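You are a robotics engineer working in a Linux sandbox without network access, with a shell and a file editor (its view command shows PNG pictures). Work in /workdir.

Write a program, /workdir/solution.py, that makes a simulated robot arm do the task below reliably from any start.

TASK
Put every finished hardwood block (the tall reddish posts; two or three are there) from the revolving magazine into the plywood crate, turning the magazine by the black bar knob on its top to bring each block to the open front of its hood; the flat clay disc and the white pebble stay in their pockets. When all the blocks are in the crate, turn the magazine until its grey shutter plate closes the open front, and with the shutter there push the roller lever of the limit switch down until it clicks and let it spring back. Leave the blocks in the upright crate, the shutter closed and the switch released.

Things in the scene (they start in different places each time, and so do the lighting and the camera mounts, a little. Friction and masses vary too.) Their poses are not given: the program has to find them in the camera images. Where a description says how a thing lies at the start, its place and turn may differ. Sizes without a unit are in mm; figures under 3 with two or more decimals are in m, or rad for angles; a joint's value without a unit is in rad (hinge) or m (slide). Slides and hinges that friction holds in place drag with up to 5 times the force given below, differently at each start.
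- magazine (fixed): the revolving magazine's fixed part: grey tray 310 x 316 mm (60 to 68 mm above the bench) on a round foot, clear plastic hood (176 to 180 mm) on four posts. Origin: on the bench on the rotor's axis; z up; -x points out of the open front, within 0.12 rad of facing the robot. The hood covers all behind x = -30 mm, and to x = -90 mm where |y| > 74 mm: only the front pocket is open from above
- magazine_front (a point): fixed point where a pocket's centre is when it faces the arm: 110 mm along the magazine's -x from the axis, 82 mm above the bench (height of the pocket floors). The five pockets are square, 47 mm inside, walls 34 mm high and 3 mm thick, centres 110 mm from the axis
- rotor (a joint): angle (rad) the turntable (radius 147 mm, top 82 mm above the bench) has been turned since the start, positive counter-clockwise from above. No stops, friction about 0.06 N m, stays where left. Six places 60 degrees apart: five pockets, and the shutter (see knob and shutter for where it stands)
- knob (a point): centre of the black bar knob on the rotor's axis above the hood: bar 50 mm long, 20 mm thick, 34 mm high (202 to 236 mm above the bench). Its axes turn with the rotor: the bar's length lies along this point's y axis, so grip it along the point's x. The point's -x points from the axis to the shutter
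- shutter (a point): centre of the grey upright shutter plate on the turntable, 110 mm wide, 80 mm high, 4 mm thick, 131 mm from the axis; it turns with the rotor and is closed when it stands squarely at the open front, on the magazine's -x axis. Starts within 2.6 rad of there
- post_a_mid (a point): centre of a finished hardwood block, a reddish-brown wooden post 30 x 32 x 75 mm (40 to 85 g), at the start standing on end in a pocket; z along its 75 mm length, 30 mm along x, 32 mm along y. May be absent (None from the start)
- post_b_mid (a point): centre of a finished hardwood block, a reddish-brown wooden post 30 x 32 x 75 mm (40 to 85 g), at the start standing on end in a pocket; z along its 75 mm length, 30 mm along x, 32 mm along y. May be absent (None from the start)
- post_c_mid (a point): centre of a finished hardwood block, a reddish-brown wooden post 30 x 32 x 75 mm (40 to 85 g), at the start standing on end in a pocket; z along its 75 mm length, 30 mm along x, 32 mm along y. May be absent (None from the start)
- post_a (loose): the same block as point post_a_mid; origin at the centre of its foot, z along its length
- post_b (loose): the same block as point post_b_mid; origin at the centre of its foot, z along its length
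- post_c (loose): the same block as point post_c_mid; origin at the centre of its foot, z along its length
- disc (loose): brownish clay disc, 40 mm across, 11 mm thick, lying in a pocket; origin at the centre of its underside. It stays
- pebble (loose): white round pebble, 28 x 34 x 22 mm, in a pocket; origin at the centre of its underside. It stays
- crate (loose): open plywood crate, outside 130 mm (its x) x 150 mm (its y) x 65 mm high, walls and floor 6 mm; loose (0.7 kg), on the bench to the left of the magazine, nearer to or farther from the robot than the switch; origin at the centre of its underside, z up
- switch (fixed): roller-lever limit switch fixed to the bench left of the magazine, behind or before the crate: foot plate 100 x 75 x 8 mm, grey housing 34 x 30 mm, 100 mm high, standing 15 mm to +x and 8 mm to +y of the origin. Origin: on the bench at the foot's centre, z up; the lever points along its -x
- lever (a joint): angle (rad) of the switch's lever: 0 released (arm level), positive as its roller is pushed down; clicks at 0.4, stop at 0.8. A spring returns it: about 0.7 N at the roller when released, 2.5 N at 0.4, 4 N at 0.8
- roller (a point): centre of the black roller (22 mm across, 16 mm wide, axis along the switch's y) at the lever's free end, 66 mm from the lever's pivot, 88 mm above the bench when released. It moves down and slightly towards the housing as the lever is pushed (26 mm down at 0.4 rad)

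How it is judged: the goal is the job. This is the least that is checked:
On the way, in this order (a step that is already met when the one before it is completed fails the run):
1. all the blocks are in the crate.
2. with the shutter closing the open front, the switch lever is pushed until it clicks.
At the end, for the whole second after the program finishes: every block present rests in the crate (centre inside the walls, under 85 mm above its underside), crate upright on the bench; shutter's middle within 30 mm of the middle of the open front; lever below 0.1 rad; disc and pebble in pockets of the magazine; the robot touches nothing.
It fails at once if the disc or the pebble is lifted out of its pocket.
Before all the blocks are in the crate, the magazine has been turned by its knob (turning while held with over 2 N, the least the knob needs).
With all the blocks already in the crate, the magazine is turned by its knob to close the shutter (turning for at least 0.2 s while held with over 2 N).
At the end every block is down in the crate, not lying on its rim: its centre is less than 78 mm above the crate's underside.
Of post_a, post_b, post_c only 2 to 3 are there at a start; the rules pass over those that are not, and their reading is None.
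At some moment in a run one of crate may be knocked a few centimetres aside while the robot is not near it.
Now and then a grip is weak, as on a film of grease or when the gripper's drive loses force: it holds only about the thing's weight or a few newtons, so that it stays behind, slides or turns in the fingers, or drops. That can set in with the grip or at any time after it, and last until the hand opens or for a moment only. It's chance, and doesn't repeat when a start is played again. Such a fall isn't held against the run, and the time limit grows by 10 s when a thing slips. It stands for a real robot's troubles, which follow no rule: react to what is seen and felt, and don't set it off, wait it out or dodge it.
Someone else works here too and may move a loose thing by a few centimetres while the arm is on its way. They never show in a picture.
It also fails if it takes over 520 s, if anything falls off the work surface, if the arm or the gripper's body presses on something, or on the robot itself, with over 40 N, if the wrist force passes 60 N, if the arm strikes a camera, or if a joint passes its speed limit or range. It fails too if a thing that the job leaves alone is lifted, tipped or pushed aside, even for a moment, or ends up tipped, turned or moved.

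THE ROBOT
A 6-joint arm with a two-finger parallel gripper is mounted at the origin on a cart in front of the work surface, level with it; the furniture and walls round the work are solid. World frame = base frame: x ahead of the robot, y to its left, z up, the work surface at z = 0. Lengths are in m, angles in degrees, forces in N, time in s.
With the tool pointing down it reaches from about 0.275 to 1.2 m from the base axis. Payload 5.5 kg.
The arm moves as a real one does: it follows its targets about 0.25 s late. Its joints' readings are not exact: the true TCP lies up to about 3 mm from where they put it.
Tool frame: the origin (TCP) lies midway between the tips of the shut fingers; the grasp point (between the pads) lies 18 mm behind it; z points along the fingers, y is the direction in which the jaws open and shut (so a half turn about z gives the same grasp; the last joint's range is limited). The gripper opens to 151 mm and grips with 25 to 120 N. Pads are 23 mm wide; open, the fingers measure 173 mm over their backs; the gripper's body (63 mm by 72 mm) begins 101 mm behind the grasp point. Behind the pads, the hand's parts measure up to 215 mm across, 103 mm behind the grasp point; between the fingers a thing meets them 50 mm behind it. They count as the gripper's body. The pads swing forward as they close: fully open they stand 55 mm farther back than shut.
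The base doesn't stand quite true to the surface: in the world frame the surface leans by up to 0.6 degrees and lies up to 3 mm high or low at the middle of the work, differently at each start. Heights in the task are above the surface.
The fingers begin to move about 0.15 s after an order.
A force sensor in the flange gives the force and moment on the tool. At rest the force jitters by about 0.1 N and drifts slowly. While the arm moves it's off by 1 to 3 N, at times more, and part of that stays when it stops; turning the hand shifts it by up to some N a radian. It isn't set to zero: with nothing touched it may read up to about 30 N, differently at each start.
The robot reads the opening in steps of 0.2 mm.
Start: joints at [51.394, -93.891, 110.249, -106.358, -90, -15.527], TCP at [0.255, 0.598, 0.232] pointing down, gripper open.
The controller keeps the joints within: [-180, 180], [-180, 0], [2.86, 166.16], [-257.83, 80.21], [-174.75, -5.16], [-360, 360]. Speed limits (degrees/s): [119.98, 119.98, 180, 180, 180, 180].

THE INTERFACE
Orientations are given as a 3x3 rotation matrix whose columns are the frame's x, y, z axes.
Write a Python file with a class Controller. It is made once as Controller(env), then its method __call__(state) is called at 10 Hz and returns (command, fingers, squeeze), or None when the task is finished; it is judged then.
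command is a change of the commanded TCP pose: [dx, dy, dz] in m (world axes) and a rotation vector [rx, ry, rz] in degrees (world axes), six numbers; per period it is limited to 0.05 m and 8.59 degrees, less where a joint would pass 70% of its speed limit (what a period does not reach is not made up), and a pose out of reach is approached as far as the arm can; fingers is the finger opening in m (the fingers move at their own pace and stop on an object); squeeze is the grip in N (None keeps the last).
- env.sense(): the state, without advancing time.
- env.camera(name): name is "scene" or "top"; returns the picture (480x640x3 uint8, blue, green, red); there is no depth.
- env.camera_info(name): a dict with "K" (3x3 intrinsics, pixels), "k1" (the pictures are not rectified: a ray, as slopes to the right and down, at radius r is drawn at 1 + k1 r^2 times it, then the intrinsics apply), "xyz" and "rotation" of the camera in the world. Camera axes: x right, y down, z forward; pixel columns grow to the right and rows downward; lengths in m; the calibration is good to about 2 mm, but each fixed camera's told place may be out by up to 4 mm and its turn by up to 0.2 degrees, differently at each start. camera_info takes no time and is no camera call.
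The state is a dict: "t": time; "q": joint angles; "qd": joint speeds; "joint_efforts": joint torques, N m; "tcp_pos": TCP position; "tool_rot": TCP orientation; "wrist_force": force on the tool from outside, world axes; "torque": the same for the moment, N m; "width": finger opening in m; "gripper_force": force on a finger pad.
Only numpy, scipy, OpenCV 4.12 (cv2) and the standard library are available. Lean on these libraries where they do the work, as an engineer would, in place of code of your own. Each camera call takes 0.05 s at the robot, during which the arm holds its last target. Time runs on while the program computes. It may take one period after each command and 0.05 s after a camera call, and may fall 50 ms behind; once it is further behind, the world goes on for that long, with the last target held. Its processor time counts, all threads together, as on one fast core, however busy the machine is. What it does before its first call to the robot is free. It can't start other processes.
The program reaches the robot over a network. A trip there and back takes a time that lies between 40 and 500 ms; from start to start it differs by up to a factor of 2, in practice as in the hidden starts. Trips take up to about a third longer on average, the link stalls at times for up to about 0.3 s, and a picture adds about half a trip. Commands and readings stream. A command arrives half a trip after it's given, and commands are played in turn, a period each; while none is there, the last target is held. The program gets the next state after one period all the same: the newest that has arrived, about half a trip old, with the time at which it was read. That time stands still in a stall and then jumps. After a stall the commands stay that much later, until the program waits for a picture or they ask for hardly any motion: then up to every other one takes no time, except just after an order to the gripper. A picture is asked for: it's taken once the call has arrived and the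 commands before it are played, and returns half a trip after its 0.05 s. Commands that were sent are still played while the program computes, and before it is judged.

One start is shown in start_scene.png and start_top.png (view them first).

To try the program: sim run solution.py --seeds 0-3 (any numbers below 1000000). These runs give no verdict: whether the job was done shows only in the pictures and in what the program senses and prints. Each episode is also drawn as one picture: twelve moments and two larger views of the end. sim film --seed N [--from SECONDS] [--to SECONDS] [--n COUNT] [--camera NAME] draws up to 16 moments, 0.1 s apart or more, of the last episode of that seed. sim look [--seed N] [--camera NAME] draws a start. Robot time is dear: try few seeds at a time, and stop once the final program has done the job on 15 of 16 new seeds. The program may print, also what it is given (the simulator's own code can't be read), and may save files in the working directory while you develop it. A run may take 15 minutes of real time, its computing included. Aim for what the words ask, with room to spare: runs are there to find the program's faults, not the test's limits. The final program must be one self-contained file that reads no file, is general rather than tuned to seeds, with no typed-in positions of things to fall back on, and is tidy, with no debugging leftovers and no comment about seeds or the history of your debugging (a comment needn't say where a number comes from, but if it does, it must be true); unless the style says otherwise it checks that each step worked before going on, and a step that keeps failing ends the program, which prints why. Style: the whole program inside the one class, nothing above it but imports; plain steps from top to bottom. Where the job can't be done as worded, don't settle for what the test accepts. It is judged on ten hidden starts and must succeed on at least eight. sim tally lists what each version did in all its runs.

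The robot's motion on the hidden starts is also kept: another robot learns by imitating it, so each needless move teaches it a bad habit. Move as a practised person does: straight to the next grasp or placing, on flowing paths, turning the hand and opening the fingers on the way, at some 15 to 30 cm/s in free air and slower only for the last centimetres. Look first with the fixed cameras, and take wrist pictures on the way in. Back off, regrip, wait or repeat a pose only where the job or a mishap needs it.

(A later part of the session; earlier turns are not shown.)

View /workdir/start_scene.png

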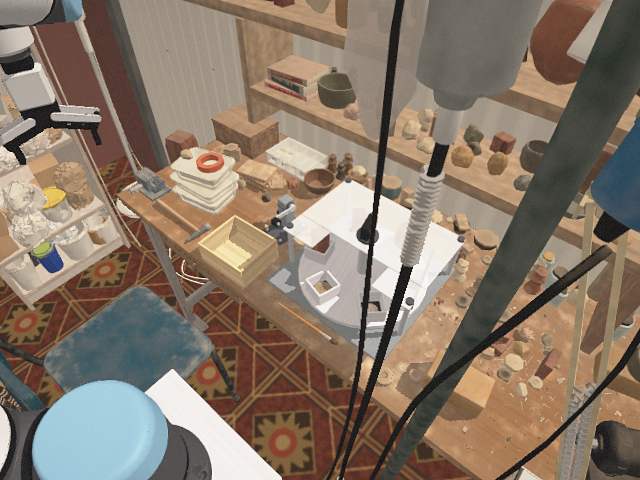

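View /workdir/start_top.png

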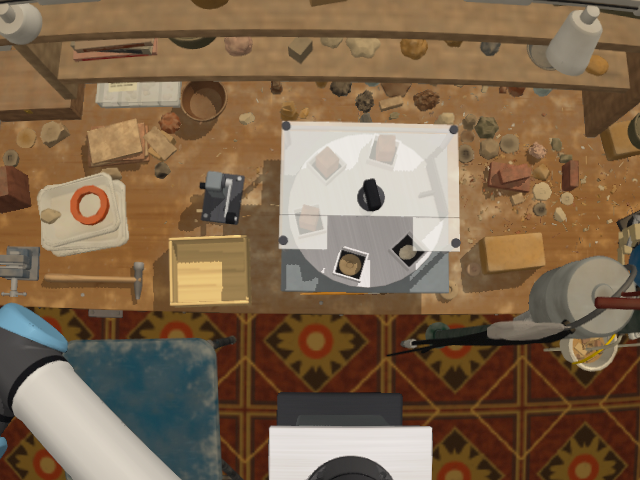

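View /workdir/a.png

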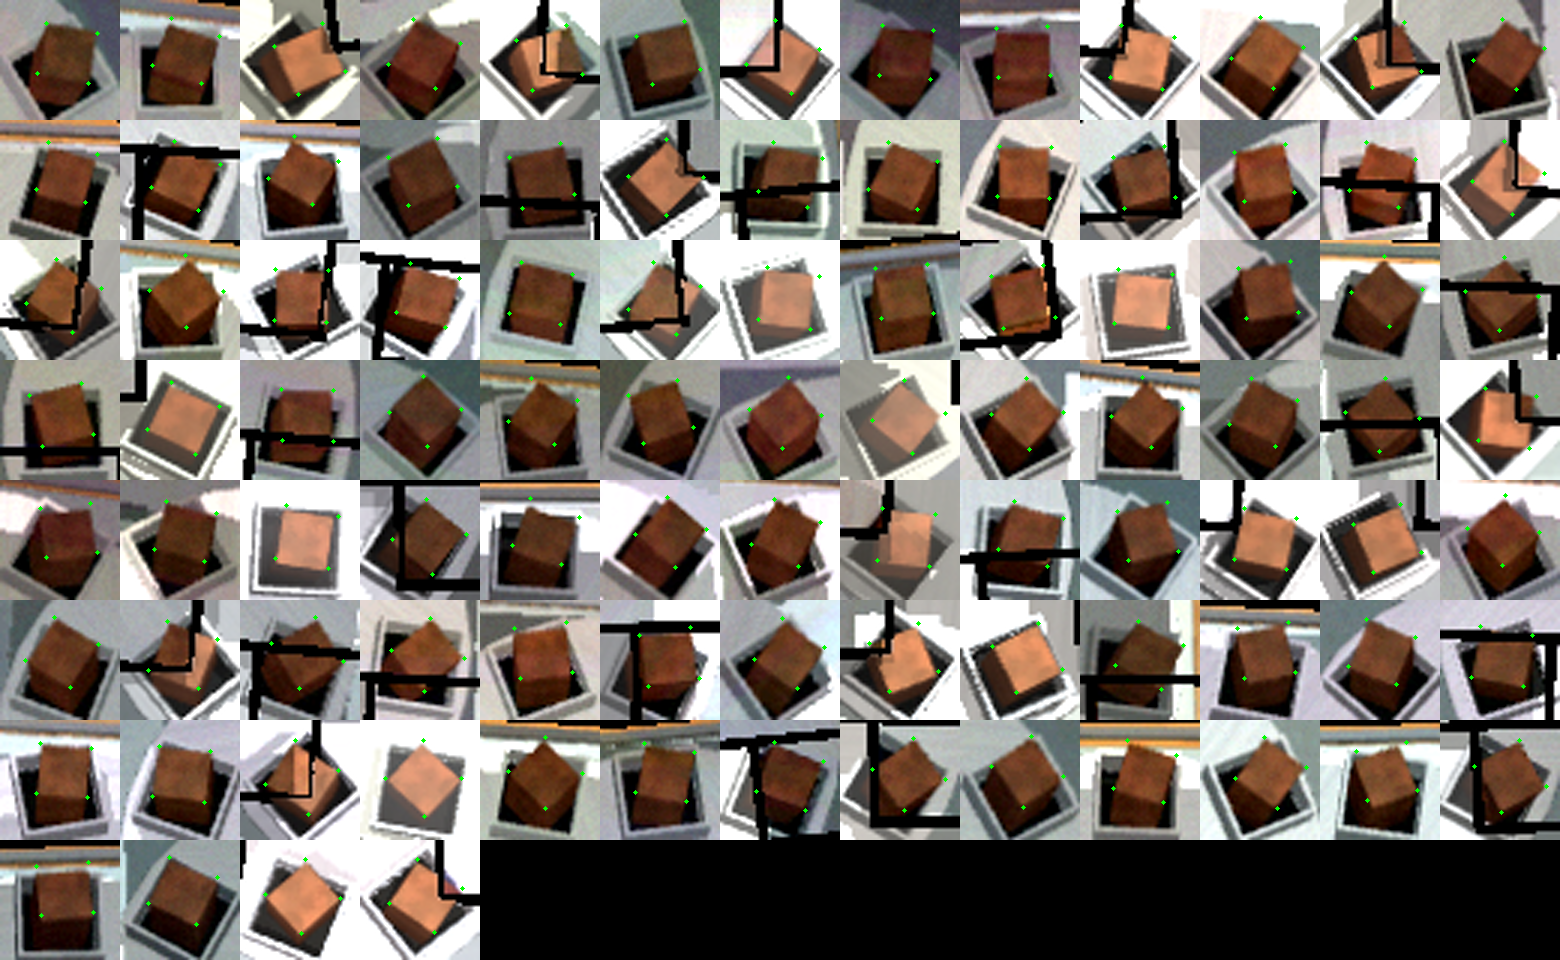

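```bash
cd /workdir; cat > t5.py <<'E'
exec(open('t4.py').read().split('av=')[0])
rows=[];L=[]
for i,d in enumerate(D):
    self=s=C(Env(d)); s.f=[]; s.first_look(); top=s.look('top')
    blk=np.percentile(top.image[::3,::3].reshape(-1,3),.3,axis=0); top.image-=blk.min()*.8
    un=s.unveil(top)
    B,G,R=np.moveaxis(un,-1,0); red=np.clip((R-1.4*B-8)/16,0,1)
    for k in range(1,6):
            middle = self.place(self.pocket(k), (-0.11, 0, 0.135))[0]
            pixels = self.patch(top, middle, 20)
            x, y = self.local(self.magazine, self.unproject(top, pixels, 0.068)).T
            pixels = pixels[(x < 0.135) & (np.abs(y) < 0.155) & np.isfinite(self.at(red, pixels))]
            seen, mouth = self.at(red, pixels), self.off_pocket(k, self.unproject(top, pixels, 0.116)) < 0.0235
            def shown(poses):
                head, whole = (self.upright(top, pixels, poses, *self.BLOCK[:2], z, 0.157) for z in (0.116, 0.082))
                return np.maximum(head, whole * mouth)
            pose, fit = self.search(lambda p: self.likeness(shown(p), seen), (*middle[:2], 0),(0.003, 0.003, np.pi / 4), (0.003, 0.003, np.pi / 16))
            P=self.unproject(top,pixels,.092)[:,:2]
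            _,f2=self.search(lambda p:self.likeness(mouth*np.clip(.5+(.02-np.linalg.norm(P-p[:,None,:2],axis=-1))/.003,0,1),seen),(*middle[:2],0),(.003,.003,0),(.003,.003,1))
            c=np.average(self.at(un,pixels),0,shown(pose[None])[0]*(seen+1e-6))
            if fit>.55: rows.append(((c[2]-c[1])/(c[2]-c[0]),c[1]/c[2],fit,f2,fit-f2,i,k,self.hood_depth(middle)>0,*c,blk.min()))
rows=np.array(sorted(rows)); print(len(rows)); print(rows[:62]); print(rows[62:].min(0),rows[62:].max(0))
E
python3 t5.py
```

```text
136
[[  0.32   0.83   0.78   0.92  -0.14  31.     5.     1.    28.62  50.52  60.76   6.  ]
 [  0.36   0.8    0.94   0.98  -0.04  13.     5.     1.    30.61  55.45  69.6   11.  ]
 [  0.36   0.8    0.87   0.98  -0.1   34.     5.     1.    35.4   61.62  76.61  10.  ]
 [  0.38   0.8    0.81   0.98  -0.17   4.     5.     1.    50.13  82.59 102.85   6.  ]
 [  0.39   0.83   0.87   0.98  -0.11  37.     3.     1.    71.38 105.18 126.53   5.  ]
 [  0.39   0.79   0.91   0.99  -0.08  36.     5.     1.    39.87  68.66  86.91   8.  ]
 [  0.4    0.81   0.81   0.95  -0.15  33.     2.     1.    46.6   71.54  87.91   6.  ]
 [  0.4    0.81   0.92   0.99  -0.07  30.     1.     1.    78.43 119.36 146.59   6.  ]
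 [  0.4    0.83   0.93   0.99  -0.06  16.     4.     0.    90.   130.15 156.98   5.  ]
 [  0.4    0.78   0.92   0.98  -0.06  11.     3.     1.    43.66  74.93  95.87   8.  ]
 [  0.4    0.81   0.95   0.98  -0.03  21.     1.     1.    91.91 138.61 170.31   7.  ]
 [  0.41   0.77   0.9    0.98  -0.08   1.     5.     1.    34.34  58.75  75.89   7.  ]
 [  0.41   0.82   0.91   0.98  -0.06   2.     2.     0.    75.04 110.47 135.54   8.  ]
 [  0.41   0.82   0.93   0.99  -0.06   7.     4.     0.    75.24 107.68 130.68   5.  ]
 [  0.42   0.81   0.9    0.97  -0.08  18.     5.     0.    70.46 104.06 127.95   7.  ]
 [  0.42   0.78   0.86   0.97  -0.1   35.     2.     1.    37.96  62.32  79.67   9.  ]
 [  0.42   0.76   0.93   0.98  -0.05  19.     1.     1.    29.35  52.82  69.61   6.  ]
 [  0.42   0.78   0.85   0.99  -0.13  15.     5.     1.    39.82  64.81  82.95  10.  ]
 [  0.42   0.78   0.88   0.99  -0.11  27.     3.     1.    37.4   62.06  79.98   5.  ]
 [  0.43   0.79   0.81   0.97  -0.16  26.     5.     1.    42.41  66.24  83.89   9.  ]
 [  0.43   0.78   0.87   0.93  -0.07  28.     1.     1.    39.04  62.22  79.41   6.  ]
 [  0.43   0.8    0.92   0.99  -0.07  29.     1.     0.    71.31 105.87 131.55   6.  ]
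 [  0.43   0.81   0.8    0.85  -0.05   0.     4.     1.    49.19  72.56  90.     9.  ]
 [  0.43   0.8    0.84   0.95  -0.12  32.     1.     1.    41.98  63.88  80.22   4.  ]
 [  0.43   0.84   0.61   0.65  -0.04  25.     5.     0.    53.01  71.59  85.47  14.  ]
 [  0.43   0.74   0.88   0.98  -0.1   23.     3.     1.    27.55  50.38  67.63   7.  ]
 [  0.43   0.8    0.93   0.99  -0.06   5.     2.     0.    83.99 125.07 156.48   4.  ]
 [  0.43   0.81   0.91   0.98  -0.07  14.     5.     0.    77.45 112.89 140.1    8.  ]
 [  0.44   0.77   0.86   0.95  -0.09   9.     5.     1.    48.72  79.14 102.76   5.72]
 [  0.44   0.84   0.88   0.93  -0.05   6.     1.     0.    89.78 118.58 141.03   6.  ]
 [  0.44   0.79   0.91   0.95  -0.04  12.     5.     1.    56.72  85.48 108.     6.  ]
 [  0.44   0.72   0.87   0.99  -0.11  17.     3.     1.    26.96  53.65  74.59   7.  ]
 [  0.44   0.74   0.84   0.98  -0.14   8.     4.     1.    33.25  59.19  79.69   5.  ]
 [  0.44   0.78   0.8    0.87  -0.07  24.     1.     1.    31.3   48.65  62.49   5.  ]
 [  0.45   0.82   0.91   0.98  -0.07  10.     4.     0.    87.   120.99 148.37  11.  ]
 [  0.46   0.75   0.88   0.99  -0.1   39.     3.     1.    45.73  76.65 102.54   7.  ]
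 [  0.47   0.76   0.82   0.89  -0.07   3.     3.     1.    34.51  54.22  71.38   9.  ]
 [  0.47   0.77   0.9    0.95  -0.05  38.     5.     1.    42.28  62.86  81.41   7.  ]
 [  0.49   0.73   0.83   0.99  -0.16  22.     1.     1.    32.37  53.76  74.08   7.  ]
 [  0.55   0.73   0.89   0.97  -0.08  20.     2.     1.    53.    76.4  105.03  11.  ]
 [  0.59   0.58   0.93   0.79   0.14  31.     3.     1.    14.36  29.04  50.12   6.  ]
 [  0.59   0.54   0.98   0.93   0.05  14.     2.     1.    14.44  34.14  62.71   8.  ]
 [  0.6    0.59   0.95   0.9    0.05  11.     1.     1.    25.54  47.55  80.41   8.  ]
 [  0.6    0.69   0.87   0.88  -0.01  13.     3.     1.    49.81  70.93 102.64  11.  ]
 [  0.6    0.48   0.97   0.92   0.05  11.     5.     1.     8.26  29.36  61.32   8.  ]
 [  0.61   0.65   0.95   0.91   0.04   2.     3.     1.    42.47  64.37  99.22   8.  ]
 [  0.62   0.57   0.94   0.88   0.05   2.     4.     1.    15.9   29.77  52.09   8.  ]
 [  0.62   0.48   0.98   0.92   0.06  34.     4.     1.     8.81  25.92  53.61  10.  ]
 [  0.62   0.58   0.94   0.89   0.05   8.     2.     1.    17.81  32.41  56.33   5.  ]
 [  0.62   0.57   0.97   0.78   0.19  37.     4.     1.    22.53  42.01  74.08   5.  ]
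 [  0.62   0.56   0.96   0.79   0.17  30.     4.     1.    18.35  34.14  60.44   6.  ]
 [  0.62   0.57   0.91   0.85   0.06  20.     5.     1.    14.29  26.26  46.19  11.  ]
 [  0.63   0.64   0.95   0.9    0.05  31.     2.     0.    51.15  76.58 119.53   6.  ]
 [  0.63   0.64   0.94   0.93   0.01  31.     1.     0.    51.45  76.85 119.79   6.  ]
 [  0.63   0.54   0.97   0.94   0.04  37.     5.     1.    15.31  30.93  57.41   5.  ]
 [  0.63   0.56   0.98   0.86   0.12  33.     4.     1.    20.49  37.66  67.07   6.  ]
 [  0.63   0.61   0.98   0.85   0.13   1.     1.     0.    41.16  64.83 105.44   7.  ]
 [  0.63   0.55   0.98   0.89   0.09  13.     2.     1.    18.91  36.48  66.7   11.  ]
 [  0.63   0.51   0.96   0.82   0.13  23.     5.     1.    11.62  25.92  50.64   7.  ]
 [  0.64   0.56   0.98   0.95   0.03  32.     4.     1.    20.08  36.08  63.98   4.  ]
 [  0.64   0.64   0.95   0.94   0.02  27.     1.     0.    51.22  74.96 116.97   5.  ]
 [  0.64   0.55   0.96   0.84   0.13   0.     1.     1.    16.42  30.95  56.78   9.  ]]
[ 0.64  0.41  0.76  0.76 -0.09  0.    1.    0.    8.27 20.26 44.67  4.  ] [  0.77   0.72   0.99   0.95   0.22  39.     5.     1.    80.85 101.88 150.32  14.  ]
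```

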